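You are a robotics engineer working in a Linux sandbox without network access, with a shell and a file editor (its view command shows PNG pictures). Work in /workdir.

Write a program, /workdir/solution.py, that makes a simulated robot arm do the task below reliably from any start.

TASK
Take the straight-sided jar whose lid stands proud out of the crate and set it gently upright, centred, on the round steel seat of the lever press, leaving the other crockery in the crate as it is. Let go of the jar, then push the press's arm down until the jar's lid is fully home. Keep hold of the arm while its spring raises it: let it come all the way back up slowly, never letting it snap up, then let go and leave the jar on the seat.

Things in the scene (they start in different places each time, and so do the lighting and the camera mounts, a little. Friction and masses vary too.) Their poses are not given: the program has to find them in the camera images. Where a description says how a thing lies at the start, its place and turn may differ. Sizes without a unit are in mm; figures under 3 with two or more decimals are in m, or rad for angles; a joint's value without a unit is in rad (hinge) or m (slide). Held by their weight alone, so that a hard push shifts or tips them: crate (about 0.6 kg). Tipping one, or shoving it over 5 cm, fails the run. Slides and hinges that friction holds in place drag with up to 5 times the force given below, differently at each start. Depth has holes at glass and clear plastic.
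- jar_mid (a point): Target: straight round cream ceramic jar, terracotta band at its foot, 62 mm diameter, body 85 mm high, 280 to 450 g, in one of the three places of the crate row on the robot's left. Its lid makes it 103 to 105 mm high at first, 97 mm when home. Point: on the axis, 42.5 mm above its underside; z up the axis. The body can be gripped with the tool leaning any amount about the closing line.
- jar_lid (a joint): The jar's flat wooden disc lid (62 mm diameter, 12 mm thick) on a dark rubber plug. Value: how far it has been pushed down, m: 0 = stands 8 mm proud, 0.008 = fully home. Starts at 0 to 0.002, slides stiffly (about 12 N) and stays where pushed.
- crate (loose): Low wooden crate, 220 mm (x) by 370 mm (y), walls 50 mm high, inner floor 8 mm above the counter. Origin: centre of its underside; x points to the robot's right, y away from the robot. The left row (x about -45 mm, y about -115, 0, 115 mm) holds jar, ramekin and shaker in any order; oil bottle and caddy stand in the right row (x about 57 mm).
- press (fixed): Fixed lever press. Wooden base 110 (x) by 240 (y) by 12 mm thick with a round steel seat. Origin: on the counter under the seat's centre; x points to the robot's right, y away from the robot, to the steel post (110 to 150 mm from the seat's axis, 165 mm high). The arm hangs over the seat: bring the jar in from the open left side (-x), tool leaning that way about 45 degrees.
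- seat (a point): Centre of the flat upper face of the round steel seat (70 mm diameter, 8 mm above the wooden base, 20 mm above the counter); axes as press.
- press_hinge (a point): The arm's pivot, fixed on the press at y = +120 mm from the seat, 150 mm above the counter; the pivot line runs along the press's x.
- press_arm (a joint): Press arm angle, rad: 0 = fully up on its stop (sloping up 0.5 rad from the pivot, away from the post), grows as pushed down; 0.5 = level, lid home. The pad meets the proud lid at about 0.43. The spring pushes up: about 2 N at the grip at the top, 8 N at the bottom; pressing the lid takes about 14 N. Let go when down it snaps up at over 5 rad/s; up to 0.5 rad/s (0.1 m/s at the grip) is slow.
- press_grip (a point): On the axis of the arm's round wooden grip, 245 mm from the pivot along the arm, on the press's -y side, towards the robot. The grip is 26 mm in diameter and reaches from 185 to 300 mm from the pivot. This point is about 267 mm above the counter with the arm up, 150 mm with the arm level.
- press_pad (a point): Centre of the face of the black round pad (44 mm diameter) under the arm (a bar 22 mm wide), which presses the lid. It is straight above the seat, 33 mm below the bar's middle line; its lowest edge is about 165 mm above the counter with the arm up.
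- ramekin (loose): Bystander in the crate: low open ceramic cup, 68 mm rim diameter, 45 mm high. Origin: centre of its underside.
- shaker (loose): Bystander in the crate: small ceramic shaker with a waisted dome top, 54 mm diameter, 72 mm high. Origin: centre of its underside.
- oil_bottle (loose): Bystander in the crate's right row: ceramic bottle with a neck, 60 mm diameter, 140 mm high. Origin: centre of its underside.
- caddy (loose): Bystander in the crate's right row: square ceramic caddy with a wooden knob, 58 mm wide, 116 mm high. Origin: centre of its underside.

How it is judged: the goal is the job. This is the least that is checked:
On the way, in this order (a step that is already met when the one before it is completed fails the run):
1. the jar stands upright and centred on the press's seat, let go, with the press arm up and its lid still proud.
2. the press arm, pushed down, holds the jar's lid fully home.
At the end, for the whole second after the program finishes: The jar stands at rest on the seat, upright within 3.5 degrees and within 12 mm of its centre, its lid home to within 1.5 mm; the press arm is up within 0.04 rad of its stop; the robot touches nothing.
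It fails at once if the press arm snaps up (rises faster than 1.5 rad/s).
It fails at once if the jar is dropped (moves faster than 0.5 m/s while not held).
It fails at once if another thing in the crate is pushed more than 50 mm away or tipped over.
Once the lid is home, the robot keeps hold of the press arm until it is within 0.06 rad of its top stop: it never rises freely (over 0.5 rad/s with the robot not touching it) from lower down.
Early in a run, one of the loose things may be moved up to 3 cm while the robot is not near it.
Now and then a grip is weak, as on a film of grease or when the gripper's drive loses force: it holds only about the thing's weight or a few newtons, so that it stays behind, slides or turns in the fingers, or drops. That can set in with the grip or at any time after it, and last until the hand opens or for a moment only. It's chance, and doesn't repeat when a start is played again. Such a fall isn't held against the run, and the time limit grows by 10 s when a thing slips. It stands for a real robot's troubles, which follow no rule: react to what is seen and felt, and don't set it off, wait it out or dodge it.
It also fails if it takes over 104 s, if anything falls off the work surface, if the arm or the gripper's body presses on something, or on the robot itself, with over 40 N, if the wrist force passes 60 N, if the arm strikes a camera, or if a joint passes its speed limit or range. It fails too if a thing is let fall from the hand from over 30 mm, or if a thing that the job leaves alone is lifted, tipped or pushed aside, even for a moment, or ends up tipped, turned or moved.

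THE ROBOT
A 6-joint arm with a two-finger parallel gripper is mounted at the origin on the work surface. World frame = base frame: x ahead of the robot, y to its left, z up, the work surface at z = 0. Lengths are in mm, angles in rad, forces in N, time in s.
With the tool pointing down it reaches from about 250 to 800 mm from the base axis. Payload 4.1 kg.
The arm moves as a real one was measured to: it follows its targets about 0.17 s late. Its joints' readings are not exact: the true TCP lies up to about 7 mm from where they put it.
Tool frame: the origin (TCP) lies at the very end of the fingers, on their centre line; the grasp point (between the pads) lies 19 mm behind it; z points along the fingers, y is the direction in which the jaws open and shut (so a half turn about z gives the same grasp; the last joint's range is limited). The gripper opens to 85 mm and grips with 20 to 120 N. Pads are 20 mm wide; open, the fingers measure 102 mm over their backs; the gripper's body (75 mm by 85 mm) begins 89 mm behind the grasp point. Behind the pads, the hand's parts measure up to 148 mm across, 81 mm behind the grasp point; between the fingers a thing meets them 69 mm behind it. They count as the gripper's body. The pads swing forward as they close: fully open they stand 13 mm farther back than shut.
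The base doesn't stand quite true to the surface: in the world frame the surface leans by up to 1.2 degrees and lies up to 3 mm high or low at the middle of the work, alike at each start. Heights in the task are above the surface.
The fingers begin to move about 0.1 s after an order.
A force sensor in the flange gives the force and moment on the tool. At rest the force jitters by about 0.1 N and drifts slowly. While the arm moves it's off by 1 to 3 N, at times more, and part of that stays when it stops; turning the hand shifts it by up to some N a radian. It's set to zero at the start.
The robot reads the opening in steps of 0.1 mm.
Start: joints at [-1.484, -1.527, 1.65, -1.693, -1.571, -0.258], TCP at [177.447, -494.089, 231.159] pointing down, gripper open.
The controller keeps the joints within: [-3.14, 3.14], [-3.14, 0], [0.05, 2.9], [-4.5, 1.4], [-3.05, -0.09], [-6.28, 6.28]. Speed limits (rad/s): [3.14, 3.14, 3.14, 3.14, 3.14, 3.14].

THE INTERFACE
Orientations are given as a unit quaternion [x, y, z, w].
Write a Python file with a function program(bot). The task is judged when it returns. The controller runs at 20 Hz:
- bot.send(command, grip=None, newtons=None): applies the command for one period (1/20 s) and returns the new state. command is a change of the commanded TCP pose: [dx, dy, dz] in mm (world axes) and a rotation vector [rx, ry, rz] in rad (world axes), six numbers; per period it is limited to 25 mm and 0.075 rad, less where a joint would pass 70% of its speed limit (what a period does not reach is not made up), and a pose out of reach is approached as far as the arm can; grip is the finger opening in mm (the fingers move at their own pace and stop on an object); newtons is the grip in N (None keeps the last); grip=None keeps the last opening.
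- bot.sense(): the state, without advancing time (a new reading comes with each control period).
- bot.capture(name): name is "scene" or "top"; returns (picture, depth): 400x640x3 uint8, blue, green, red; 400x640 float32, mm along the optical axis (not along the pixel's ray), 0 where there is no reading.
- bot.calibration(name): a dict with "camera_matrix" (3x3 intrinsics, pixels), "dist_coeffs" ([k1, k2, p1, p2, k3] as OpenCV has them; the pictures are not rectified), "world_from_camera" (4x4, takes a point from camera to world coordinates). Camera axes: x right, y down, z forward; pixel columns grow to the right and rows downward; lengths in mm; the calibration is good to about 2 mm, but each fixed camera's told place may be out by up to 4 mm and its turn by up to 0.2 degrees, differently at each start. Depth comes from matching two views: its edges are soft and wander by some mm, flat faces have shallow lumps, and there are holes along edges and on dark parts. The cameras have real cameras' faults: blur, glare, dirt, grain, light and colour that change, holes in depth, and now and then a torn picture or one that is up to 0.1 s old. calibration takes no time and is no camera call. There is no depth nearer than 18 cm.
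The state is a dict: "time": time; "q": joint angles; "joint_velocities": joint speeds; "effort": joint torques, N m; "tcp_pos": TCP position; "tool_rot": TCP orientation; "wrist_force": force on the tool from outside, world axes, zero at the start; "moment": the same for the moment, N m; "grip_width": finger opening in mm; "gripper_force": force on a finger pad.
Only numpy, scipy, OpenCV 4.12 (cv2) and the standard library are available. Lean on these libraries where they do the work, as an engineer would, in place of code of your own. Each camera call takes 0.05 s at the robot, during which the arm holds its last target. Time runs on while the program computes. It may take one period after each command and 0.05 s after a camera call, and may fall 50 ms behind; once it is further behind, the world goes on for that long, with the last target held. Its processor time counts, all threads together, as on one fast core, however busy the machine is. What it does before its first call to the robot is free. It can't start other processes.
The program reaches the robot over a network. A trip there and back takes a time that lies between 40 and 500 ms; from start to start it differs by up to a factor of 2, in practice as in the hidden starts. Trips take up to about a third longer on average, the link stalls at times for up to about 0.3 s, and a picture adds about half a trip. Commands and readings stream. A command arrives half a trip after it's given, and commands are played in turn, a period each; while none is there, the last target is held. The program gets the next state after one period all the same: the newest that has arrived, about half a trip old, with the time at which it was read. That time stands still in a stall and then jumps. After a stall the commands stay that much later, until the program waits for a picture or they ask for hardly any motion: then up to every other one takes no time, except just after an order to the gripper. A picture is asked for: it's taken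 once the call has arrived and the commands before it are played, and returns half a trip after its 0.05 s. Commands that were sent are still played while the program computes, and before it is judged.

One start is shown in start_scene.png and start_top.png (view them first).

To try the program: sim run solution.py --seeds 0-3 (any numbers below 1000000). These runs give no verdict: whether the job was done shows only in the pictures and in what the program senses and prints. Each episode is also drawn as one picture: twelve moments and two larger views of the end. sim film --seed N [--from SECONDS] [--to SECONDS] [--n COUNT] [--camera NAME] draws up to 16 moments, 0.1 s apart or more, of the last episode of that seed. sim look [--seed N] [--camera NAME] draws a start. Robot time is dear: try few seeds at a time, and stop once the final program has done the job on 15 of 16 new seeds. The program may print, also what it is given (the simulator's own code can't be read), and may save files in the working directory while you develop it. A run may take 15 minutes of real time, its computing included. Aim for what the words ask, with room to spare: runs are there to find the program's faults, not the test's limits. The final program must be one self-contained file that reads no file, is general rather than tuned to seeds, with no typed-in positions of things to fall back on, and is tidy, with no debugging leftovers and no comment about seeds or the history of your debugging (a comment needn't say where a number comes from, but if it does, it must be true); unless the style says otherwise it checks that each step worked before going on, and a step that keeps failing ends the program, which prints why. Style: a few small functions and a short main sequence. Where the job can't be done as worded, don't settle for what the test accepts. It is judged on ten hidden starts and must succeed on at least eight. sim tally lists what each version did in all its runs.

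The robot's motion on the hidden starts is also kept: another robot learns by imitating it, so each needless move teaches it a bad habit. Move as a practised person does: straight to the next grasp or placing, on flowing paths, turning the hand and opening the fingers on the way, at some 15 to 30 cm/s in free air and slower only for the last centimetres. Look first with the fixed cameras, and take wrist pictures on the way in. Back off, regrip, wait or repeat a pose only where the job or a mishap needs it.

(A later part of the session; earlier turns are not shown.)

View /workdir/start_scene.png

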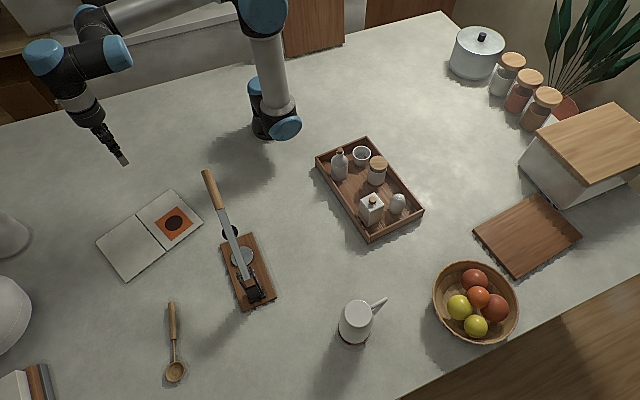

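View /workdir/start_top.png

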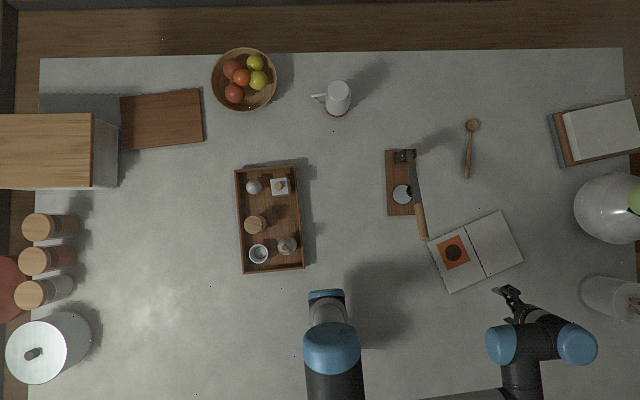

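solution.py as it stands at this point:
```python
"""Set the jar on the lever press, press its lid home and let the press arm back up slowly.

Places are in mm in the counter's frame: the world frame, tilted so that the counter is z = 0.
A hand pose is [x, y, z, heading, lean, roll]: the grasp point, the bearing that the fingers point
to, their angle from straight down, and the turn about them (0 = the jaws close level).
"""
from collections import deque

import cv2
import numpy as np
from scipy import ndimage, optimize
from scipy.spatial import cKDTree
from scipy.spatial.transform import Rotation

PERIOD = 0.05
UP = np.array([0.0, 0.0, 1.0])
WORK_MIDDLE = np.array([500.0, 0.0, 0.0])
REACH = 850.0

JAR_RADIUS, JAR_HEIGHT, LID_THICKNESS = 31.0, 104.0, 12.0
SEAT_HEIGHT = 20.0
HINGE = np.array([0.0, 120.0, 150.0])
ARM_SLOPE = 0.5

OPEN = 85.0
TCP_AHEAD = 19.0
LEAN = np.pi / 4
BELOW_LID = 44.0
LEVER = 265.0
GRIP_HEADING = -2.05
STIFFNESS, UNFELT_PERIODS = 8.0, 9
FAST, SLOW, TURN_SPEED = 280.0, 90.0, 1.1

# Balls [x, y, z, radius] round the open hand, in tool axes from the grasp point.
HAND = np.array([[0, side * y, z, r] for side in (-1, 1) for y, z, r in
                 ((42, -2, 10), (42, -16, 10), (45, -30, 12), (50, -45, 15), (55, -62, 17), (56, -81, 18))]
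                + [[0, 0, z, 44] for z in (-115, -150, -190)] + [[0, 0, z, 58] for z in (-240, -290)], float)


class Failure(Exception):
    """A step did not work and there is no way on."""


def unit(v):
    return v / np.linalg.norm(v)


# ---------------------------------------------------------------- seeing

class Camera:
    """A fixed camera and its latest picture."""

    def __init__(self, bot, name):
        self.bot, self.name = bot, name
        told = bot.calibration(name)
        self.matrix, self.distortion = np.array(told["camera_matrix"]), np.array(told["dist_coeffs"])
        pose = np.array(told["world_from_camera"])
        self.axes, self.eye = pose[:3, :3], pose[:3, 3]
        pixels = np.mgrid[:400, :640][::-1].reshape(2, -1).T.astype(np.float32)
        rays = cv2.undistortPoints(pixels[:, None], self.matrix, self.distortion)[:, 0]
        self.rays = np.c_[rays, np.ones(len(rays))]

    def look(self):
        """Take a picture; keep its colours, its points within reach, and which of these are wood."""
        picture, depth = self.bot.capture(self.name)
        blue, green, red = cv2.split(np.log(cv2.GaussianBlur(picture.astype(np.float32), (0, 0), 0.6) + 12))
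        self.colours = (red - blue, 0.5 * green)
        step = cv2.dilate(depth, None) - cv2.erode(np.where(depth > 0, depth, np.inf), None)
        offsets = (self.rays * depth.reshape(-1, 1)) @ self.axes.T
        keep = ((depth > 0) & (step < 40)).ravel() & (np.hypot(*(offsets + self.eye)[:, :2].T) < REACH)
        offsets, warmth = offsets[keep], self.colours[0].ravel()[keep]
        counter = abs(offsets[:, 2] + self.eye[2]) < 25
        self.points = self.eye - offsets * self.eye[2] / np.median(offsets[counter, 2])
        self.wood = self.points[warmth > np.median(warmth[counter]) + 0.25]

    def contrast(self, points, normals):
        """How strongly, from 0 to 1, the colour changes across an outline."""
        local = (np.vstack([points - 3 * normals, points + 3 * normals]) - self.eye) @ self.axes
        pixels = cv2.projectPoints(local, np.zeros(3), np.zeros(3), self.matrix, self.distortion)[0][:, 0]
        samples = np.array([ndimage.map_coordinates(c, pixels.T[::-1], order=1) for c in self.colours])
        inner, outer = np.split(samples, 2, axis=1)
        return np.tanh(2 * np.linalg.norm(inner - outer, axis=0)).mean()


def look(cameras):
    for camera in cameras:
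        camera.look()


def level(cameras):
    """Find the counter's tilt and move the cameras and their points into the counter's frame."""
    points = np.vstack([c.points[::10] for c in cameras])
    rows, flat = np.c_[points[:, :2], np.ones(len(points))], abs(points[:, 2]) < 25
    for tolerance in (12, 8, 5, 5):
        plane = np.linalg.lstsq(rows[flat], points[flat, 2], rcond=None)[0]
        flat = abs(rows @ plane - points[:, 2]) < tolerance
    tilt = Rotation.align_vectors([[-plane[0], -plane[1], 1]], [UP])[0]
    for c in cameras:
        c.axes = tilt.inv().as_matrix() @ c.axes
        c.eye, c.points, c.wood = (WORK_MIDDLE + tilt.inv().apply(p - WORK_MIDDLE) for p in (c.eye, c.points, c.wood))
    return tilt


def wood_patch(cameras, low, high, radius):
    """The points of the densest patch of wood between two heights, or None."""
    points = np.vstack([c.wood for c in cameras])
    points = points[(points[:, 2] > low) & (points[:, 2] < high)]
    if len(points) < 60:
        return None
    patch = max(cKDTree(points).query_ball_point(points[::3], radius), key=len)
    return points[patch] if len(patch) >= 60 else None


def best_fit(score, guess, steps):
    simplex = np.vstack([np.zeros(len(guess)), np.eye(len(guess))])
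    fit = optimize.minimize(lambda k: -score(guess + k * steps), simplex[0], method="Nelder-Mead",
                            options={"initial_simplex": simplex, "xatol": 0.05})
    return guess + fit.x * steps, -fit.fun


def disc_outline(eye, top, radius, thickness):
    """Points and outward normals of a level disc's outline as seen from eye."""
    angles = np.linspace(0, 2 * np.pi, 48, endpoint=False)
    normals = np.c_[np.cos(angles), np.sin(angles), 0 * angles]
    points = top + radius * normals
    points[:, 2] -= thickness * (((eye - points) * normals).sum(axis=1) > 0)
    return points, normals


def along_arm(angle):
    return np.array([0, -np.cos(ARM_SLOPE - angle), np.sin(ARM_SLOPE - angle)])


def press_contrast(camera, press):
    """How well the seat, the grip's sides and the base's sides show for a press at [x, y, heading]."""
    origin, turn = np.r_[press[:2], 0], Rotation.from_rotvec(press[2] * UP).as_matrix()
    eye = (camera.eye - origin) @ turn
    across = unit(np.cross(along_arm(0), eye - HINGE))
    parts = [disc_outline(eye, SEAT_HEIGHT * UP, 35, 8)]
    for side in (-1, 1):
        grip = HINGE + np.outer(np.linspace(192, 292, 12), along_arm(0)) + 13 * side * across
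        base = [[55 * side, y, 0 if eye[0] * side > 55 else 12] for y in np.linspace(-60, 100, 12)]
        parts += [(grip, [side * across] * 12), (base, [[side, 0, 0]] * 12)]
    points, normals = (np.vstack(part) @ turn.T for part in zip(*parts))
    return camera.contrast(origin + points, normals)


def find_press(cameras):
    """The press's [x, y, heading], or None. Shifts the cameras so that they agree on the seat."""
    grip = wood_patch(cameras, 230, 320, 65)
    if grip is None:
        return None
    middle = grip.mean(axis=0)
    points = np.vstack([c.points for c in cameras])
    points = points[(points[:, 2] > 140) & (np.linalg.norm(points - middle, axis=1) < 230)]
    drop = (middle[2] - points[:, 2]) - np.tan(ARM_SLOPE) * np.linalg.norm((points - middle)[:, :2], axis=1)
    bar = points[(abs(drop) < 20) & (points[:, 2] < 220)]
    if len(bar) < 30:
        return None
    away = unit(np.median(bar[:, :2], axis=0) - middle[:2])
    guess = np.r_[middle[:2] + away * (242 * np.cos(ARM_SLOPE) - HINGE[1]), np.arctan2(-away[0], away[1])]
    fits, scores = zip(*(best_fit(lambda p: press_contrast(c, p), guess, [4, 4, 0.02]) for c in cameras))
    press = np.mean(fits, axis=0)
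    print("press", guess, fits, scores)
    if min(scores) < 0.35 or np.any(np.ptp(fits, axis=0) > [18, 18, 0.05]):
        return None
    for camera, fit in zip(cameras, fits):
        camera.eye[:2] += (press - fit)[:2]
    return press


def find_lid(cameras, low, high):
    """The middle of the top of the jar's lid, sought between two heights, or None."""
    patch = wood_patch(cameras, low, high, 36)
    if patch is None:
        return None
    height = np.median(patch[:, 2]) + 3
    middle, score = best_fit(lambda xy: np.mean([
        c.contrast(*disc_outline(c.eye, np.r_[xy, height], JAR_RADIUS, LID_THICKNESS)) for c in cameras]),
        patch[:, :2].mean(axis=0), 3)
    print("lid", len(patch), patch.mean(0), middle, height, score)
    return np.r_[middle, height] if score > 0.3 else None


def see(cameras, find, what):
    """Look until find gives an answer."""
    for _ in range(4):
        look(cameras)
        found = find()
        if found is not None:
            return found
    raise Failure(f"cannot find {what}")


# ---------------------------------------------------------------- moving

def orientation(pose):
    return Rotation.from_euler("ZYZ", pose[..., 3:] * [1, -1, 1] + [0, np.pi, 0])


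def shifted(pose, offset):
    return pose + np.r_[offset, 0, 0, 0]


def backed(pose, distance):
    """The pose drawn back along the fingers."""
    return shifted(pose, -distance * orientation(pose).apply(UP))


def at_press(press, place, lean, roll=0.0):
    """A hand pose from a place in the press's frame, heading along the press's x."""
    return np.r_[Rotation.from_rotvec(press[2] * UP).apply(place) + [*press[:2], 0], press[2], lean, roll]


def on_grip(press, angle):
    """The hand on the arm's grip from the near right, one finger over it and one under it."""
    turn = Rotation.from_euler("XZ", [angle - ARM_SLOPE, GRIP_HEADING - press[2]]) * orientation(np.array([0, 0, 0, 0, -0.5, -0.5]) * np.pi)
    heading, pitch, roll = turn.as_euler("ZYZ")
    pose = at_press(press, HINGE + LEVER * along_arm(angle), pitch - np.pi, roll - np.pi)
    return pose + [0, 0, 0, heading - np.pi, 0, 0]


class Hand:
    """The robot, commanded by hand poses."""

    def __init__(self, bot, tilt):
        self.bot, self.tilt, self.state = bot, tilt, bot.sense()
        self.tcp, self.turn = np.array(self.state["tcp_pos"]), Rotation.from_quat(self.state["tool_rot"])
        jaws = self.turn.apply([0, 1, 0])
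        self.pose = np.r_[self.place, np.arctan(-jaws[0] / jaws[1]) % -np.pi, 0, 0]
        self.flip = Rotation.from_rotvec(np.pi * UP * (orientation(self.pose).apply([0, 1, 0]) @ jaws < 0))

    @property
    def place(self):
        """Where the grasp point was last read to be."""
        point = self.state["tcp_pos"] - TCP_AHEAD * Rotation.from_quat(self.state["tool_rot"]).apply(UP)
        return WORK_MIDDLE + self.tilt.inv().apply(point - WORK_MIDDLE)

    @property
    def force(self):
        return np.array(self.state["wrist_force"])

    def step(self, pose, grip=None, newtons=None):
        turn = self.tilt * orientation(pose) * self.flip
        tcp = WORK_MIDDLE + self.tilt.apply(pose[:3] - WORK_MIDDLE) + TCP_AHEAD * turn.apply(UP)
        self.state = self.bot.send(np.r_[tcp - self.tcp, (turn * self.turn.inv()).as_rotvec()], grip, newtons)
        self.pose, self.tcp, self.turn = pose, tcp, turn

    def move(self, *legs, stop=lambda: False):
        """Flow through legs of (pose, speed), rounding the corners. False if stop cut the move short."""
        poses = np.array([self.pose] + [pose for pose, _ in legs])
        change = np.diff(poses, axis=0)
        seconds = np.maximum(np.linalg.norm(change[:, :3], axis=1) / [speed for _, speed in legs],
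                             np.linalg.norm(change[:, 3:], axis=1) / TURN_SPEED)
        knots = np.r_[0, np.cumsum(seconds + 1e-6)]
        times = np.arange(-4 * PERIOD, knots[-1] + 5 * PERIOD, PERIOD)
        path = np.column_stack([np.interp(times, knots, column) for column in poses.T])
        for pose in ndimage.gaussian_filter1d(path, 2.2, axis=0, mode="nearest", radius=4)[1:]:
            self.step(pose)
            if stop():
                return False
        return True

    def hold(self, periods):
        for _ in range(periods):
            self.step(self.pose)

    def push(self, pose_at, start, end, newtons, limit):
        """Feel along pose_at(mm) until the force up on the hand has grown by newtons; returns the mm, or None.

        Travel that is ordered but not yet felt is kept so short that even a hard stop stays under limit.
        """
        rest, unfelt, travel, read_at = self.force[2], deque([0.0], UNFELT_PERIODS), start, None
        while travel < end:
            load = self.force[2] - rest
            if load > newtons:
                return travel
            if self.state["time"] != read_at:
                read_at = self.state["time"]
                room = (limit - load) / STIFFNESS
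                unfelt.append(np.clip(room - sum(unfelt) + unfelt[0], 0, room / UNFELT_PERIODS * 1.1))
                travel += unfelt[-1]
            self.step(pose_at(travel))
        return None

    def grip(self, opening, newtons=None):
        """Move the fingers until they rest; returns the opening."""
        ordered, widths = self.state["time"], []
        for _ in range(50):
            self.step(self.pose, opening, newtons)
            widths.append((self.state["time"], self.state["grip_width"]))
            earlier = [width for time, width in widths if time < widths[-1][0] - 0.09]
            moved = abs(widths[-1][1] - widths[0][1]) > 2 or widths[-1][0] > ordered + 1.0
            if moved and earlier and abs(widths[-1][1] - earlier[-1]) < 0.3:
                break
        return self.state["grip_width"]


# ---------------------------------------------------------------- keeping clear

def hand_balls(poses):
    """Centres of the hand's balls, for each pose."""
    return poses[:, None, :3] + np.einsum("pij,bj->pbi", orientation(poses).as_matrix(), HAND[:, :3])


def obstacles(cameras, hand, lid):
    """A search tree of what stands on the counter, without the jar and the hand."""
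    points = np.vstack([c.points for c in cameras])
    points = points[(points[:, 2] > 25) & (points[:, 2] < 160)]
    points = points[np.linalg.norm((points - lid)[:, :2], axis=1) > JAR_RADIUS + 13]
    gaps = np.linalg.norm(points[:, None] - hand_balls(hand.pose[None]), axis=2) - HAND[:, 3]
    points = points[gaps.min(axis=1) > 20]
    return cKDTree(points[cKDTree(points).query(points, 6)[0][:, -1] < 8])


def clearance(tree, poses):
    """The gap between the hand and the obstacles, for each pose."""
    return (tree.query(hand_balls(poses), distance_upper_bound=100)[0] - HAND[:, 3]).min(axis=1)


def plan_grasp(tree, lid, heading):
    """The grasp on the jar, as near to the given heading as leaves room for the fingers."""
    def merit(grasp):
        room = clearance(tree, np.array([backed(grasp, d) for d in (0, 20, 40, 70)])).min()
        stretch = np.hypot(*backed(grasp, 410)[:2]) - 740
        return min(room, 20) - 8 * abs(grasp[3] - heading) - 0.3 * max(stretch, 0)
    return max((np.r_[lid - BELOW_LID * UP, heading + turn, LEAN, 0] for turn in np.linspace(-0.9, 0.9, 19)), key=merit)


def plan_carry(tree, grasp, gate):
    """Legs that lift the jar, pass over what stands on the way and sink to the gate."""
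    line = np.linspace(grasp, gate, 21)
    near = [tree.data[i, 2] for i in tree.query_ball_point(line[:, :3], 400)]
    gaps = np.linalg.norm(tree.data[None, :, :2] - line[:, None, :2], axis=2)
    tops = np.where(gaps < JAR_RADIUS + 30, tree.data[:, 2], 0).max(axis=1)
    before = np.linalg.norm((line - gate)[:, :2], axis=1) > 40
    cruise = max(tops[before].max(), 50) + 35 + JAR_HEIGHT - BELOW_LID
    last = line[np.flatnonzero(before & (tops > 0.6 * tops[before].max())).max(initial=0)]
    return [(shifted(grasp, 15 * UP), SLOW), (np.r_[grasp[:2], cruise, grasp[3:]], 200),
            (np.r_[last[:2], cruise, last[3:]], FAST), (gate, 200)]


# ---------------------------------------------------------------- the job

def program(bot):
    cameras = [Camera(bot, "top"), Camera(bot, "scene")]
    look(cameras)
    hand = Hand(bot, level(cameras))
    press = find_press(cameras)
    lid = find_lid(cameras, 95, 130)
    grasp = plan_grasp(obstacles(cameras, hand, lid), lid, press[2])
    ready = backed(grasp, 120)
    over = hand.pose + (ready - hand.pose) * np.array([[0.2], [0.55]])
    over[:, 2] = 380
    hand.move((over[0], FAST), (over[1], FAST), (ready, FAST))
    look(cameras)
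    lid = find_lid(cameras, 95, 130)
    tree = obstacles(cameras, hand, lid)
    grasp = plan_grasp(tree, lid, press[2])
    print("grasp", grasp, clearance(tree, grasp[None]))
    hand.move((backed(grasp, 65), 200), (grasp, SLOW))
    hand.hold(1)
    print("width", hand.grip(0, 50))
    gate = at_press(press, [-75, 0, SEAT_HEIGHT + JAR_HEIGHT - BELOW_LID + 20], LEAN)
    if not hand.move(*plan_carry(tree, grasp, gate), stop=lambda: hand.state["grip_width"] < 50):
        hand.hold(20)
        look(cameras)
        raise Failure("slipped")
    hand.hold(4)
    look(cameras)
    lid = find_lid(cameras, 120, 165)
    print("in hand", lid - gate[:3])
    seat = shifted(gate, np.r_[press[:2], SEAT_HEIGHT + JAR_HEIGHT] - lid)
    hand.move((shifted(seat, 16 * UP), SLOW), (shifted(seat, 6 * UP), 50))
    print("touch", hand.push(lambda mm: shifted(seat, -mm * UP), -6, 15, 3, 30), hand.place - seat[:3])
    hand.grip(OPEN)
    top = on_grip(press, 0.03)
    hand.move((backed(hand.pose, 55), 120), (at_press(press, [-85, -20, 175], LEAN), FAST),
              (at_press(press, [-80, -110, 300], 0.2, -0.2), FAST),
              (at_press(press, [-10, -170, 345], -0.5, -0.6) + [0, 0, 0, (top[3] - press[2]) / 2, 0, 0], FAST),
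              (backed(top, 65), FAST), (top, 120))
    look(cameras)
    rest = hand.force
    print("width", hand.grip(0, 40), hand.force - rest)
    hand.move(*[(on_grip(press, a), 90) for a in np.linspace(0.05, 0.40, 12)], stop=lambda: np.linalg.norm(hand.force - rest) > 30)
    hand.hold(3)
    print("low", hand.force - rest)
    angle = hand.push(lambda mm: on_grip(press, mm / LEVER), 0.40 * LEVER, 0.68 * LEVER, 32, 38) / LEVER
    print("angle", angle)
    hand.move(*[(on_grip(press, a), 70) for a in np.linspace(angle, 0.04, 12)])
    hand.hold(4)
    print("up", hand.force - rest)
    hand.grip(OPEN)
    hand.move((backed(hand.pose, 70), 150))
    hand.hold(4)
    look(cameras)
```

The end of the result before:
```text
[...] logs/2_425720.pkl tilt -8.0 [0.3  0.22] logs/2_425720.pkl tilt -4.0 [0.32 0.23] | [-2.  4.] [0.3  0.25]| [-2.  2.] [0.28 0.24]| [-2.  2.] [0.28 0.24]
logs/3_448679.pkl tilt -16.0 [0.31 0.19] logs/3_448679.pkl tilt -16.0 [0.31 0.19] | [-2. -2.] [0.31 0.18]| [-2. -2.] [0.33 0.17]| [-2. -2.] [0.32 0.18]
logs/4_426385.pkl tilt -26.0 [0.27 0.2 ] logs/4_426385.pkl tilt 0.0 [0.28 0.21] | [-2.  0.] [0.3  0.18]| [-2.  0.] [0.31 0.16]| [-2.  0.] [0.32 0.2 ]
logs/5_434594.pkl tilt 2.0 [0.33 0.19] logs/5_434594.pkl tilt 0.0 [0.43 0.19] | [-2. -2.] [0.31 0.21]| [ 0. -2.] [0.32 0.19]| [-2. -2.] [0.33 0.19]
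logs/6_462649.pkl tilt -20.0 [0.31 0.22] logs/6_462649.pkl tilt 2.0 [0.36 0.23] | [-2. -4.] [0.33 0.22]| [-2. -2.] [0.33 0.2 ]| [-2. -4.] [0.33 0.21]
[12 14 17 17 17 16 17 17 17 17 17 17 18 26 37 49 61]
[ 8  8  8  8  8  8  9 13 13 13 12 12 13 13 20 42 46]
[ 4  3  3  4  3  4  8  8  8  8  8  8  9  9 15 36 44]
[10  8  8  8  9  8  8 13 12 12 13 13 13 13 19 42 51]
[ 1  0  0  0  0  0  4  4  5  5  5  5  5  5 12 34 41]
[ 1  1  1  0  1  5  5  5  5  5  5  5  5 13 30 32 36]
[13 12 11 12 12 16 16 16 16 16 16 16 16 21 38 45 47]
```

```bash
cd /workdir; cat > solution.py <<'E'
"""Set the jar on the lever press, press its lid home and let the press arm back up slowly.

Places are in mm in the counter's frame: the world frame, tilted so that the counter is z = 0.
A hand pose is [x, y, z, heading, lean, roll]: the grasp point, the bearing that the fingers lean
towards, their angle from straight down, and the turn about them (0 = the jaws close level).
The press is [x, y, heading]: its seat's centre and the bearing of its x axis.
"""
from collections import deque

import cv2
import numpy as np
from scipy import ndimage, optimize
from scipy.spatial import cKDTree
from scipy.spatial.transform import Rotation

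PERIOD = 0.05
UP = np.array([0.0, 0.0, 1.0])
WORK_MIDDLE = np.array([500.0, 0.0, 0.0])
REACH = 850.0
TRIES = 4

JAR_RADIUS, JAR_HEIGHT, LID_THICKNESS = 31.0, 104.0, 12.0
SEAT_HEIGHT = 20.0
SEATED_LID = SEAT_HEIGHT + JAR_HEIGHT
HINGE = np.array([0.0, 120.0, 150.0])
ARM_SLOPE = 0.5

OPEN = 85.0
TCP_AHEAD = 19.0
FAST, BRISK, SLOW, TURN_SPEED = 280.0, 200.0, 90.0, 1.15
STIFFNESS = 10.0        # N/mm against a hard stop
UNFELT_PERIODS = 10     # from ordering a move to feeling its effect

LEAN = np.pi / 4
BELOW_LID = 44.0        # where the jar is gripped
LEVER = 265.0           # where the press arm is gripped, from its pivot
GRIP_HEADING = -2.05    # keeps the wrist in reach and off its singularity along the stroke
ARM_NEARLY_UP, ARM_NEAR_LID = 0.05, 0.42
HOME_FORCE = 37.0       # more than the spring and the stiffest lid take together

# Balls [x, y, z, radius] round the open hand, in tool axes from the grasp point.
HAND = np.array([[0, side * y, z, r] for side in (-1, 1) for y, z, r in
                 ((42, -2, 10), (42, -16, 10), (45, -30, 12), (50, -45, 15), (55, -62, 17), (56, -81, 18))]
                + [[0, 0, z, 44] for z in (-115, -150, -190)] + [[0, 0, z, 58] for z in (-240, -290)], float)


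class Failure(Exception):
    """A step did not work and there is no way on."""


def unit(v):
    return v / np.linalg.norm(v)


def apart(a, b):
    """Distance along the counter."""
    return np.linalg.norm(a[..., :2] - b[..., :2], axis=-1)


# ---------------------------------------------------------------- seeing

class Camera:
    """A fixed camera and its latest picture."""

    def __init__(self, bot, name):
        self.bot, self.name = bot, name
        told = bot.calibration(name)
        self.matrix, self.distortion = np.array(told["camera_matrix"]), np.array(told["dist_coeffs"])
        pose = np.array(told["world_from_camera"])
        self.axes, self.eye = pose[:3, :3], pose[:3, 3]
        pixels = np.mgrid[:400, :640][::-1].reshape(2, -1).T.astype(np.float32)
        rays = cv2.undistortPoints(pixels[:, None], self.matrix, self.distortion)[:, 0]
        self.rays = np.c_[rays, np.ones(len(rays))]

    def look(self):
        """Take a picture; keep its warmth and brightness, its points within reach, and the wooden ones."""
        picture, depth = self.bot.capture(self.name)
        blue, green, red = cv2.split(np.log(cv2.GaussianBlur(picture.astype(np.float32), (0, 0), 0.6) + 12))
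        self.colours = (red - blue, 0.5 * green)
        jump = cv2.dilate(depth, None) - cv2.erode(np.where(depth > 0, depth, np.inf), None)
        offsets = (self.rays * depth.reshape(-1, 1)) @ self.axes.T
        keep = ((depth > 0) & (jump < 40)).ravel() & (np.hypot(*(offsets + self.eye)[:, :2].T) < REACH)
        offsets, warmth = offsets[keep], self.colours[0].ravel()[keep]
        counter = abs(offsets[:, 2] + self.eye[2]) < 25
        self.points = self.eye - offsets * self.eye[2] / np.median(offsets[counter, 2])
        self.wood = self.points[warmth > np.median(warmth[counter]) + 0.25]

    def steps(self, points, normals):
        """By how much warmth and brightness fall across an outline, from inside to outside."""
        local = (np.vstack([points - 3 * normals, points + 3 * normals]) - self.eye) @ self.axes
        pixels = cv2.projectPoints(local, np.zeros(3), np.zeros(3), self.matrix, self.distortion)[0][:, 0]
        samples = np.array([ndimage.map_coordinates(c, pixels.T[::-1], order=1) for c in self.colours])
        return np.subtract(*np.split(samples, 2, axis=1))

    def contrast(self, points, normals):
        """How well an outline shows, from 0 to 1."""
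        return np.tanh(2 * np.linalg.norm(self.steps(points, normals), axis=0)).mean()


def see(cameras, find, tries=3):
    """Take pictures until find gives an answer; None if it never does."""
    for _ in range(tries):
        for camera in cameras:
            camera.look()
        found = find()
        if found is not None:
            return found
    return None


def level(cameras):
    """Find the counter's tilt and move the cameras and their points into the counter's frame."""
    points = np.vstack([c.points[::10] for c in cameras])
    rows, flat = np.c_[points[:, :2], np.ones(len(points))], abs(points[:, 2]) < 25
    for tolerance in (12, 8, 5, 5):
        plane = np.linalg.lstsq(rows[flat], points[flat, 2], rcond=None)[0]
        flat = abs(rows @ plane - points[:, 2]) < tolerance
    tilt = Rotation.align_vectors([[-plane[0], -plane[1], 1]], [UP])[0]
    for c in cameras:
        c.axes = tilt.inv().as_matrix() @ c.axes
        c.eye, c.points, c.wood = (WORK_MIDDLE + tilt.inv().apply(p - WORK_MIDDLE) for p in (c.eye, c.points, c.wood))
    return tilt


def points_between(cameras, low, high, wooden=False):
    points = np.vstack([c.wood if wooden else c.points for c in cameras])
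    return points[(points[:, 2] > low) & (points[:, 2] < high)]


def densest(points, radius):
    """The largest group of points within radius of one of them."""
    return points[max(cKDTree(points).query_ball_point(points[::3], radius), key=len, default=[])]


def best_fit(score, guess, steps):
    simplex = np.vstack([np.zeros(len(guess)), np.eye(len(guess))])
    fit = optimize.minimize(lambda k: -score(guess + k * steps), simplex[0], method="Nelder-Mead",
                            options={"initial_simplex": simplex, "xatol": 0.05})
    return guess + fit.x * steps, -fit.fun


def spokes(angles):
    return np.c_[np.cos(angles), np.sin(angles), 0 * angles]


def disc_outline(eye, top, radius, thickness):
    """Points and outward normals of a level disc's outline as seen from eye."""
    normals = spokes(np.linspace(0, 2 * np.pi, 48, endpoint=False))
    points = top + radius * normals
    points[:, 2] -= thickness * (((eye - points) * normals).sum(axis=1) > 0)
    return points, normals


def along_arm(angle):
    return np.array([0, -np.cos(ARM_SLOPE - angle), np.sin(ARM_SLOPE - angle)])


def press_contrast(camera, press):
    """How well the seat and the sides of the grip and of the base show, were the press there."""
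    origin, turn = np.r_[press[:2], 0], Rotation.from_rotvec(press[2] * UP).as_matrix()
    eye = (camera.eye - origin) @ turn
    across = unit(np.cross(along_arm(0), eye - HINGE))
    parts = [disc_outline(eye, SEAT_HEIGHT * UP, 35, 8)]
    for side in (-1, 1):
        grip = HINGE + np.outer(np.linspace(192, 292, 12), along_arm(0)) + 13 * side * across
        base = [[55 * side, y, 0 if eye[0] * side > 55 else 12] for y in np.linspace(-60, 100, 12)]
        parts += [(grip, [side * across] * 12), (base, [[side, 0, 0]] * 12)]
    points, normals = (np.vstack(part) @ turn.T for part in zip(*parts))
    return camera.contrast(origin + points, normals)


def find_press(cameras):
    """The press, found by its raised wooden grip, or None. Shifts the cameras to agree on the seat."""
    grip = densest(points_between(cameras, 230, 320, wooden=True), 65)
    if len(grip) < 60:
        return None
    middle = grip.mean(axis=0)
    bar = points_between(cameras, 140, 220)
    bar = bar[abs(middle[2] - bar[:, 2] - np.tan(ARM_SLOPE) * apart(bar, middle)) < 20]
    if len(bar) < 30:
        return None
    away = unit(np.median(bar[:, :2], axis=0) - middle[:2])
    guess = np.r_[middle[:2] + away * (242 * np.cos(ARM_SLOPE) - HINGE[1]), np.arctan2(-away[0], away[1])]
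    fits, scores = zip(*(best_fit(lambda p: press_contrast(c, p), guess, [4, 4, 0.02]) for c in cameras))
    print("DBG press", guess, *fits, np.array(scores))
    if min(scores) < 0.42 or np.any(np.ptp(fits, axis=0) > [18, 18, 0.05]):
        return None
    press = np.mean(fits, axis=0)
    for camera, fit in zip(cameras, fits):
        camera.eye[:2] += (press - fit)[:2]
    return press


def find_lid(cameras, low, high):
    """The middle of the top of the jar's lid, sought between two heights, or None."""
    patch = densest(points_between(cameras, low, high, wooden=True), 36)
    if len(patch) < 120:
        return None
    height = np.median(patch[:, 2]) + 3
    middle, score = best_fit(lambda xy: np.mean([
        c.contrast(*disc_outline(c.eye, np.r_[xy, height], JAR_RADIUS, LID_THICKNESS)) for c in cameras]),
        patch[:, :2].mean(axis=0), 3)
    print("DBG lid", len(patch), patch.mean(0), middle, round(height, 1), round(score, 2))
    return np.r_[middle, height] if score > 0.3 and apart(middle, patch.mean(axis=0)) < 14 else None


def find_seated_lid(cameras, press):
    """Like find_lid, for a jar half hidden by the press arm: goes by the cream between lid and foot."""
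    if np.count_nonzero(apart(points_between(cameras, 105, 135, wooden=True), press) < 55) < 25:
        return None
    grid = press[:2] + np.mgrid[-24:25:2, -24:25:2].reshape(2, -1).T
    score = 0
    for camera in cameras:
        normals = spokes(np.arctan2(*(camera.eye[:2] - press[:2])[::-1]) + np.linspace(-1.4, 1.4, 21))
        for height, sign in ((SEATED_LID - LID_THICKNESS, 1), (SEAT_HEIGHT + 9, -1)):
            rims = np.c_[grid, np.full(len(grid), height)][:, None] + JAR_RADIUS * normals
            warmth = camera.steps(rims.reshape(-1, 3), np.tile(normals, (len(grid), 1)))[0]
            score += np.tanh(3 * sign * warmth).reshape(len(grid), -1).mean(axis=1)
    print("DBG seated", grid[score.argmax()] - press[:2], score.max() / 4, score[apart(grid, press) > 8].max() / 4)
    return np.r_[grid[score.argmax()], SEATED_LID]


# ---------------------------------------------------------------- moving

def orientation(pose):
    return Rotation.from_euler("ZYZ", pose[..., 3:] * [1, -1, 1] + [0, np.pi, 0])


def shifted(pose, offset):
    return pose + np.r_[offset, 0, 0, 0]


def at_height(pose, height):
    return np.r_[pose[:2], height, pose[3:]]


def backed(pose, distance):
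    """The pose drawn back along the fingers."""
    return shifted(pose, -distance * orientation(pose).apply(UP))


def at_press(press, place, heading=0.0, lean=LEAN, roll=0.0):
    """A hand pose given in the press's frame."""
    return np.r_[Rotation.from_rotvec(press[2] * UP).apply(place) + [*press[:2], 0], press[2] + heading, lean, roll]


def on_grip(press, angle):
    """The hand on the arm's grip from the right, one finger over it and one under it.

    The upper finger bears the spring, so the arm cannot slide out of a weak grip.
    """
    from_right = orientation(np.array([0, 0, 0, 0, -np.pi / 2, -np.pi / 2]))
    turn = Rotation.from_euler("XZ", [angle - ARM_SLOPE, GRIP_HEADING - press[2]]) * from_right
    return at_press(press, HINGE + LEVER * along_arm(angle), *(turn.as_euler("ZYZ") % (2 * np.pi) - np.pi))


def over_arm(press):
    """Poses that lead from the left of the seat over the end of the raised arm to beside its grip."""
    grip = on_grip(press, ARM_NEARLY_UP)
    return [at_press(press, [-85, -20, 175]), at_press(press, [-80, -110, 300], 0, 0.2, -0.2),
            at_press(press, [-10, -170, 345], (grip[3] - press[2]) / 2, -0.5, -0.6), backed(grip, 65)]


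class Hand:
    """The robot, commanded by hand poses. It starts pointing down."""

    def __init__(self, bot, tilt):
        self.bot, self.tilt, self.state = bot, tilt, bot.sense()
        self.tcp, self.turn = np.array(self.state["tcp_pos"]), Rotation.from_quat(self.state["tool_rot"])
        jaws = self.turn.apply([0, 1, 0])
        place = WORK_MIDDLE + tilt.inv().apply(self.tcp + TCP_AHEAD * UP - WORK_MIDDLE)
        self.pose = np.r_[place, np.arctan2(-jaws[0], jaws[1]) % -np.pi, 0, 0]
        self.flip = Rotation.from_rotvec(np.pi * UP * (orientation(self.pose).apply([0, 1, 0]) @ jaws < 0))
        self.zero, self.yielding, self.give = np.zeros(3), False, np.zeros(3)

    @property
    def force(self):
        return self.state["wrist_force"] - self.zero

    @property
    def width(self):
        return self.state["grip_width"]

    def tare(self):
        self.state = self.bot.sense()
        self.zero = np.array(self.state["wrist_force"])

    def step(self, pose, grip=None, newtons=None):
        """One period towards pose. While yielding, the hand gives way to forces across its closing line."""
        turn = self.tilt * orientation(pose) * self.flip
        if self.yielding:
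            jaws = turn.apply([0, 1, 0])
            self.give += 0.15 * PERIOD * (self.force - jaws * (self.force @ jaws))
        tcp = WORK_MIDDLE + self.tilt.apply(pose[:3] - WORK_MIDDLE) + TCP_AHEAD * turn.apply(UP) + self.give
        self.state = self.bot.send(np.r_[tcp - self.tcp, (turn * self.turn.inv()).as_rotvec()], grip, newtons)
        self.pose, self.tcp, self.turn = pose, tcp, turn

    def hold(self, periods):
        for _ in range(periods):
            self.step(self.pose)

    def move(self, *legs, stop=lambda: False):
        """Flow through legs of (pose, speed), rounding the corners. False if stop cut the move short."""
        poses = np.array([self.pose] + [pose for pose, _ in legs])
        change = np.diff(poses, axis=0)
        seconds = np.maximum(np.linalg.norm(change[:, :3], axis=1) / [speed for _, speed in legs],
                             np.linalg.norm(change[:, 3:], axis=1) / TURN_SPEED)
        knots = np.r_[0, np.cumsum(seconds + 1e-6)]
        times = np.arange(-4 * PERIOD, knots[-1] + 5 * PERIOD, PERIOD)
        path = np.column_stack([np.interp(times, knots, column) for column in poses.T])
        for pose in ndimage.gaussian_filter1d(path, 2.2, axis=0, mode="nearest", radius=4)[1:]:
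            self.step(pose)
            if stop():
                return False
        return True

    def feel(self, pose_at, distance, load, enough, limit):
        """Go along pose_at(mm) until load() passes enough, then ease off; returns the mm gone, or None.

        Travel that is ordered but not yet felt is kept so short that a hard stop takes no more than limit.
        """
        unfelt, gone, read_at = deque([0.0], UNFELT_PERIODS), 0.0, None
        while load() < enough:
            if gone > distance:
                return None
            if self.state["time"] != read_at:
                read_at, room = self.state["time"], (limit - max(load(), 0)) / STIFFNESS
                unfelt.append(np.clip(room - sum(unfelt) + unfelt[0], 0, room / UNFELT_PERIODS))
                gone += unfelt[-1]
            self.step(pose_at(gone))
        gone -= sum(unfelt) / 2
        self.step(pose_at(gone))
        return gone

    def close(self, newtons):
        """Close the fingers until they press on something or meet."""
        for _ in range(40):
            self.step(self.pose, 0, newtons)
            if self.state["gripper_force"] > newtons / 2 or self.width < 5:
                return

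    def release(self, clear):
        """Open the fingers; returns once they are wider than clear."""
        for _ in range(60):
            self.step(self.pose, OPEN)
            if self.width > clear:
                return
        raise Failure("the fingers do not open")


# ---------------------------------------------------------------- keeping clear

def hand_balls(poses):
    """Centres of the hand's balls, for each pose."""
    return poses[:, None, :3] + np.einsum("pij,bj->pbi", orientation(poses).as_matrix(), HAND[:, :3])


def obstacles(cameras, hand, lid):
    """A search tree of what stands on the counter, without the jar, the hand and stray points."""
    points = points_between(cameras, 25, 160)
    gaps = np.linalg.norm(points[:, None] - hand_balls(hand.pose[None]), axis=2) - HAND[:, 3]
    points = points[(apart(points, lid) > JAR_RADIUS + 13) & (gaps.min(axis=1) > 20)]
    return cKDTree(points[cKDTree(points).query(points, 6)[0][:, -1] < 8])


def plan_grasp(tree, lid, press):
    """The grasp on the jar, as near to the press's heading as room for the fingers and reach allow."""
    def merit(grasp):
        balls = hand_balls(np.array([backed(grasp, d) for d in (0, 20, 40, 70)]))
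        room = (tree.query(balls, distance_upper_bound=100)[0] - HAND[:, 3]).min()
        stretch = np.hypot(*backed(grasp, 410)[:2]) - 740
        return min(room, 18) - 8 * abs(grasp[3] - press[2]) - 0.3 * max(stretch, 0)

    turns = np.linspace(-0.9, 0.9, 19) if apart(lid, press) > 110 else [0]
    return max((np.r_[lid - BELOW_LID * UP, press[2] + turn, LEAN, 0] for turn in turns), key=merit)


def plan_carry(tree, grasp, gate):
    """Legs that lift the jar, pass over what stands on the way and sink to the gate."""
    if apart(grasp, gate) < 110:
        return [(at_height(grasp, gate[2]), SLOW), (gate, SLOW)]
    line = np.linspace(grasp, gate, 31)
    line = line[apart(line, gate) > 40]
    tops = np.where(apart(tree.data, line[:, None]) < JAR_RADIUS + 30, tree.data[:, 2], 0).max(axis=1)
    cruise = max(tops.max(), 50) + 40 + JAR_HEIGHT - BELOW_LID
    last = line[np.flatnonzero(tops >= 0.6 * tops.max())[-1]]
    return [(shifted(grasp, 15 * UP), SLOW), (at_height(grasp, cruise), BRISK),
            (at_height(last, cruise), FAST), (gate, BRISK)]


# ---------------------------------------------------------------- the job

def find_jar(cameras, press):
    """The lid of the jar where it stands, on the seat or anywhere else."""
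    def anywhere():
        lid = find_seated_lid(cameras, press)
        return find_lid(cameras, 92, 130) if lid is None else lid

    lid = see(cameras, anywhere)
    if lid is None:
        raise Failure("the jar is nowhere to be seen upright")
    return lid


def reach_crate(hand, cameras, press):
    """From the start, over the press, to just short of the jar."""
    lid = find_lid(cameras, 92, 130)
    if lid is None:
        lid = find_jar(cameras, press)
    ready = backed(plan_grasp(obstacles(cameras, hand, lid), lid, press), 120)
    over = [at_height(hand.pose + share * (ready - hand.pose), 380) for share in (0.2, 0.55)]
    hand.move(*[(pose, FAST) for pose in (*over, ready)])


def fetch_jar(hand, cameras, press):
    """Take the jar and bring it beside the seat. Returns where its lid then is, or None if it was lost."""
    lid = find_jar(cameras, press)
    tree = obstacles(cameras, hand, lid)
    grasp = plan_grasp(tree, lid, press)
    print("DBG grasp", grasp)
    ready = backed(grasp, 120)
    if apart(hand.pose, ready) > 70:
        hand.move((at_height(hand.pose, max(hand.pose[2], 210)), FAST), (at_height(ready, 210), FAST),
                  (backed(grasp, 65), BRISK), (grasp, SLOW))
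    else:
        hand.move((backed(grasp, 65), BRISK), (grasp, SLOW))
    hand.tare()
    hand.close(50)

    def lost():
        return not 50 < hand.width < 68

    gate = at_press(press, [-75, 0, SEATED_LID - BELOW_LID + 24])
    if not lost():
        hand.move(*plan_carry(tree, grasp, gate), stop=lambda: lost() or np.linalg.norm(hand.force) > 18)
        hand.hold(4)
    if lost() or apart(hand.pose, gate) > 40:
        return None
    return see(cameras, lambda: find_lid(cameras, hand.pose[2], hand.pose[2] + BELOW_LID + 20))


def set_down(hand, press, lid):
    """Slide the jar in under the press arm and lower it until the seat bears it. False if it never does."""
    print("DBG in hand", lid - hand.pose[:3])
    above = shifted(hand.pose, np.r_[press[:2], SEATED_LID + 5] - lid)
    halfway = at_height((hand.pose + 3 * above) / 4, above[2] + 12)
    hand.move((at_height(hand.pose, max(hand.pose[2], halfway[2])), SLOW), (halfway, 120), (above, 60),
              stop=lambda: hand.width < 50 or np.linalg.norm(hand.force) > 18)
    if hand.width < 50 or apart(hand.pose, above) > 1:
        return False
    hanging = hand.force[2]
    r = hand.feel(lambda mm: shifted(above, -mm * UP), 18, lambda: hand.force[2] - hanging, 2.5, 40)
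    print("DBG touch", r)
    return r is not None


def seat_jar(hand, cameras, press):
    """One try at seating the jar. True with the open hand round the arm's grip, False left of the press."""
    lid = fetch_jar(hand, cameras, press)
    placed = lid is not None and set_down(hand, press, lid)
    hand.release(70)
    if not placed:
        print("The jar slipped or met something; taking it again.")
        hand.move((backed(hand.pose, 100 if hand.pose[2] < 150 else 20), 150))
        return False
    way = over_arm(press)
    hand.move((backed(hand.pose, 55), 120), *[(pose, FAST) for pose in way], (on_grip(press, ARM_NEARLY_UP), 120))
    lid = see(cameras, lambda: find_seated_lid(cameras, press))
    if lid is not None and apart(lid, press) < 8.5:
        return True
    print("The jar does not stand centred on the seat; taking it again.")
    hand.move(*[(pose, FAST) for pose in way[::-1]])
    return False


def press_lid(hand, press):
    """Grip the arm, push it down onto the lid until it stops hard, and lead it back up to its stop."""
    def stroke(start, end, speed):
        return [(on_grip(press, angle), speed) for angle in np.linspace(start, end, 12)]

    hand.tare()
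    hand.close(40)
    if not 15 < hand.width < 35:
        raise Failure("the fingers did not find the press arm's grip")
    hand.yielding = True
    hand.move(*stroke(ARM_NEARLY_UP, ARM_NEAR_LID, SLOW), stop=lambda: np.linalg.norm(hand.force) > 30)
    gone = hand.feel(lambda mm: on_grip(press, ARM_NEAR_LID + mm / LEVER), 65, lambda: hand.force[2], HOME_FORCE, 44)
    bottom = ARM_NEAR_LID + (65 if gone is None else gone) / LEVER
    print("DBG bottom", bottom, hand.force, hand.give)
    hand.move(*stroke(bottom, ARM_NEARLY_UP, 75))
    sprung = hand.force[2]
    r = hand.feel(lambda mm: on_grip(press, ARM_NEARLY_UP - mm / LEVER), 25, lambda: sprung - hand.force[2], 5, 40)
    print("DBG top", r, hand.force, hand.give)
    hand.yielding = False
    hand.release(40)
    hand.move((backed(hand.pose, 70), 150))
    hand.hold(4)
    if gone is None or bottom < 0.47:
        raise Failure(f"the press arm did not stop where the lid is home, but at {bottom:.2f} rad")


def program(bot):
    cameras = [Camera(bot, "top"), Camera(bot, "scene")]
    try:
        hand = Hand(bot, see(cameras, lambda: level(cameras)))
        press = find_press(cameras)
        if press is None:
            press = see(cameras, lambda: find_press(cameras))
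        if press is None:
            raise Failure("the press is nowhere to be seen")
        reach_crate(hand, cameras, press)
        if not any(seat_jar(hand, cameras, press) for _ in range(TRIES)):
            raise Failure(f"the jar is not on the seat after {TRIES} tries")
        press_lid(hand, press)
        print("Done: the lid is home and the press arm is up.")
    except Failure as reason:
        print(f"Stopped: {reason}.")
E
cat solution.py wrap.py > dev.py; sim run dev.py --seeds 7-14 | grep -v drawn
```

```text
seed 7: ran (33.27 s, 0.16 s of it while the program computed)
  peaks (forces smoothed over 0.04 s; joint_speed as a share of its limit): {'wrist_N': 40.75, 'joint_speed': 0.41}
  printed:
    DBG press [ 573.49 -102.06   -1.34] [ 572.74 -102.62   -1.32] [ 568.17 -100.27   -1.33] [0.6  0.63]
    DBG lid 393 [495.09 323.48 108.66] [492.71 327.76] 112.5 0.51
    DBG lid 403 [494.81 323.6  108.76] [493.73 327.07] 112.6 0.42
    DBG grasp [493.73 327.07  68.56  -1.22   0.79   0.  ]
    DBG lid 543 [551.89 -31.66 143.87] [551.57 -31.39] 148.2 0.64
    DBG in hand [-0.51 -2.66 44.18]
    DBG touch 4.281529980275919
    DBG seated [-2.  0.] 0.3868191 0.22432885
    DBG bottom 0.5160123030968622 [-0.6  -3.52 39.64] [-1.21  0.63  0.3 ]
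    DBG top 15.490996096724787 [-0.39 -0.04 -8.8 ] [-0.16 -0.46 -0.11]
    Done: the lid is home and the press arm is up.
    logs/8_422941.pkl
seed 8: ran (32.76 s, 0.15 s of it while the program computed)
  peaks (forces smoothed over 0.04 s; joint_speed as a share of its limit): {'wrist_N': 39.17, 'joint_speed': 0.41}
  printed:
    DBG press [ 617.51 -215.5    -1.51] [ 613.52 -215.42   -1.5 ] [ 615.92 -215.03   -1.51] [0.63 0.65]
    DBG lid 310 [486.82 323.62 107.2 ] [482.77 324.37] 110.9 0.53
    DBG lid 390 [487.27 320.17 106.77] [484.9  321.16] 110.7 0.4
    DBG grasp [484.9  321.16  66.72  -1.31   0.79   0.  ]
    DBG lid 568 [ 613.5  -138.79  144.35] [ 612.98 -139.41] 148.6 0.61
    DBG in hand [ 3.04  0.97 44.57]
    DBG touch 6.310121350211468
    DBG seated [-2. -2.] 0.38689056 0.23988259
    DBG bottom 0.5218634552213417 [ 0.11 -1.91 38.82] [-1.74  0.35  0.36]
    DBG top 13.677722594713064 [ -2.53   0.48 -10.33] [-0.27 -0.48 -0.35]
    Done: the lid is home and the press arm is up.
    logs/9_456651.pkl
seed 9: ran (32.56 s, 0.15 s of it while the program computed)
  peaks (forces smoothed over 0.04 s; joint_speed as a share of its limit): {'wrist_N': 37.54, 'joint_speed': 0.62}
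  printed:
    DBG press [ 499.74 -302.01   -1.28] [ 502.66 -304.16   -1.29] [ 493.69 -302.29   -1.28] [0.62 0.68]
    DBG lid 401 [545.66 327.09 107.28] [545.67 333.5 ] 110.8 0.66
    DBG lid 432 [546.11 328.24 107.26] [545.67 333.4 ] 111.5 0.65
    DBG grasp [545.67 333.4   67.54  -1.19   0.79   0.  ]
    DBG lid 533 [ 482.23 -231.12  141.7 ] [ 479.92 -233.34] 145.8 0.62
    DBG in hand [ 2.88 -2.07 41.84]
    DBG touch 5.172245479177489
    DBG seated [-2. -2.] 0.34457347 0.20184878
    DBG bottom 0.5194771362983446 [-0.6  -2.93 38.04] [-1.21  0.06  0.27]
    DBG top 14.099793758117585 [-1.74  0.17 -7.57] [-0.21 -0.47 -0.12]
    Done: the lid is home and the press arm is up.
    logs/7_433798.pkl
seed 10: ran (32.33 s, 0.14 s of it while the program computed)
  peaks (forces smoothed over 0.04 s; joint_speed as a share of its limit): {'wrist_N': 40.94, 'joint_speed': 0.5}
  printed:
    DBG press [ 572.78 -229.61   -1.32] [ 570.74 -232.21   -1.31] [ 571.61 -229.17   -1.32] [0.65 0.68]
    DBG lid 371 [504.12 119.67 107.21] [501.04 122.25] 111.5 0.62
    DBG lid 394 [505.24 118.53 108.19] [501.85 122.54] 112.4 0.42
    DBG grasp [501.85 122.54  68.42  -1.62   0.79   0.  ]
    DBG lid 533 [ 558.33 -162.97  144.39] [ 556.65 -164.59] 149.3 0.64
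    DBG in hand [ 4.15 -6.54 45.34]
    DBG touch 3.573206611309268
    DBG seated [-4. -2.] 0.31407052 0.22357145
    DBG bottom 0.521171693595044 [ 0.08 -2.93 38.28] [-1.35  0.1   0.31]
    DBG top 14.517851574231127 [-1.89 -0.07 -7.69] [-0.22 -0.45 -0.16]
    Done: the lid is home and the press arm is up.
    logs/10_461382.pkl
seed 11: ran (32.29 s, 0.12 s of it while the program computed)
  peaks (forces smoothed over 0.04 s; joint_speed as a share of its limit): {'wrist_N': 39.22, 'joint_speed': 0.4}
  printed:
    DBG press [ 517.55 -286.34   -1.6 ] [ 512.87 -286.3    -1.6 ] [ 511.77 -287.24   -1.61] [0.52 0.68]
    DBG lid 383 [558.42 245.67 107.11] [556.24 249.82] 111.1 0.63
    DBG lid 374 [557.33 246.77 106.92] [556.37 249.7 ] 110.7 0.59
    DBG grasp [556.37 249.7   66.73  -1.4    0.79   0.  ]
    DBG lid 502 [ 514.4  -212.3   144.36] [ 512.02 -214.46] 148.3 0.59
    DBG in hand [-2.86 -2.64 44.31]
    DBG touch 5.494876493434402
    DBG seated [-2. -2.] 0.31958356 0.19669485
    DBG bottom 0.5227058391925594 [ 0.49 -3.09 38.03] [-0.85  0.21  0.22]
    DBG top 14.827154789447324 [-1.81  1.27 -6.15] [-0.33 -0.41 -0.06]
    Done: the lid is home and the press arm is up.
    logs/11_432779.pkl
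seed 12: ran (32.98 s, 0.14 s of it while the program computed)
  peaks (forces smoothed over 0.04 s; joint_speed as a share of its limit): {'wrist_N': 38.96, 'joint_speed': 0.47}
  printed:
    DBG press [ 525.42 -306.18   -1.61] [ 522.88 -306.06   -1.61] [ 523.55 -308.63   -1.61] [0.66 0.6 ]
    DBG lid 385 [413.43 318.04 108.17] [412.75 321.16] 112.2 0.51
    DBG lid 391 [413.39 318.79 107.67] [413.14 320.92] 111.7 0.51
    DBG grasp [413.14 320.92  67.66  -1.51   0.79   0.  ]
    DBG lid 485 [ 530.46 -230.94  142.42] [ 527.97 -234.01] 146.5 0.61
    DBG in hand [ 1.95 -1.61 42.51]
    DBG touch 6.723341638232416
    DBG seated [-2. -4.] 0.33920866 0.23195076
    DBG bottom 0.5209246974922312 [-0.37 -2.37 38.62] [-1.5   0.16  0.3 ]
    DBG top 14.207463937574225 [-2.23  1.71 -9.07] [-0.29 -0.46 -0.28]
    Done: the lid is home and the press arm is up.
    logs/12_445290.pkl
seed 13: ran (32.45 s, 0.16 s of it while the program computed)
  peaks (forces smoothed over 0.04 s; joint_speed as a share of its limit): {'wrist_N': 45.71, 'joint_speed': 0.46}
  printed:
    DBG press [574.35 -82.67  -1.65] [571.85 -80.64  -1.65] [563.96 -81.28  -1.65] [0.57 0.66]
    DBG lid 408 [455.54 267.47 106.27] [456.5  272.12] 110.1 0.56
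    DBG lid 418 [456.91 269.76 107.23] [456.17 273.25] 111.3 0.62
    DBG grasp [456.17 273.25  67.28  -1.65   0.79   0.  ]
    DBG lid 483 [578.24  -9.95 146.48] [575.83 -11.15] 151.0 0.55
    DBG in hand [ 1.78 -4.94 46.97]
    DBG touch 3.1649503763937386
    DBG seated [-2.  2.] 0.23061016 0.17905979
    DBG bottom 0.5133525500256093 [ 0.06 -4.02 41.16] [-1.37  0.5   0.31]
    DBG top 14.855844084306096 [ 0.15  0.44 -9.16] [-0.08 -0.44 -0.38]
    Done: the lid is home and the press arm is up.
    logs/13_459021.pkl
seed 14: ran (31.52 s, 0.12 s of it while the program computed)
  peaks (forces smoothed over 0.04 s; joint_speed as a share of its limit): {'wrist_N': 39.91, 'joint_speed': 0.45}
  printed:
    DBG press [ 544.21 -176.97   -1.38] [ 540.84 -176.63   -1.36] [ 539.4  -175.62   -1.36] [0.59 0.65]
    DBG lid 455 [428.54 270.4  109.6 ] [427.04 271.07] 113.7 0.51
    DBG lid 382 [428.03 270.85 108.7 ] [426.66 271.78] 113.2 0.53
    DBG grasp [426.66 271.78  69.24  -1.36   0.79   0.  ]
    DBG lid 521 [ 526.26 -107.51  143.03] [ 525.55 -106.69] 146.9 0.59
    DBG in hand [ 0.95 -3.94 42.92]
    DBG touch 3.9246670448323733
    DBG seated [-2.  0.] 0.35363084 0.23038284
    DBG bottom 0.5167956551539615 [ 0.06 -2.68 38.06] [-1.07  0.37  0.26]
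    DBG top 14.884114034830286 [-2.16 -0.17 -8.73] [-0.17 -0.51 -0.08]
    Done: the lid is home and the press arm is up.
    logs/14_456112.pkl
8 run
```

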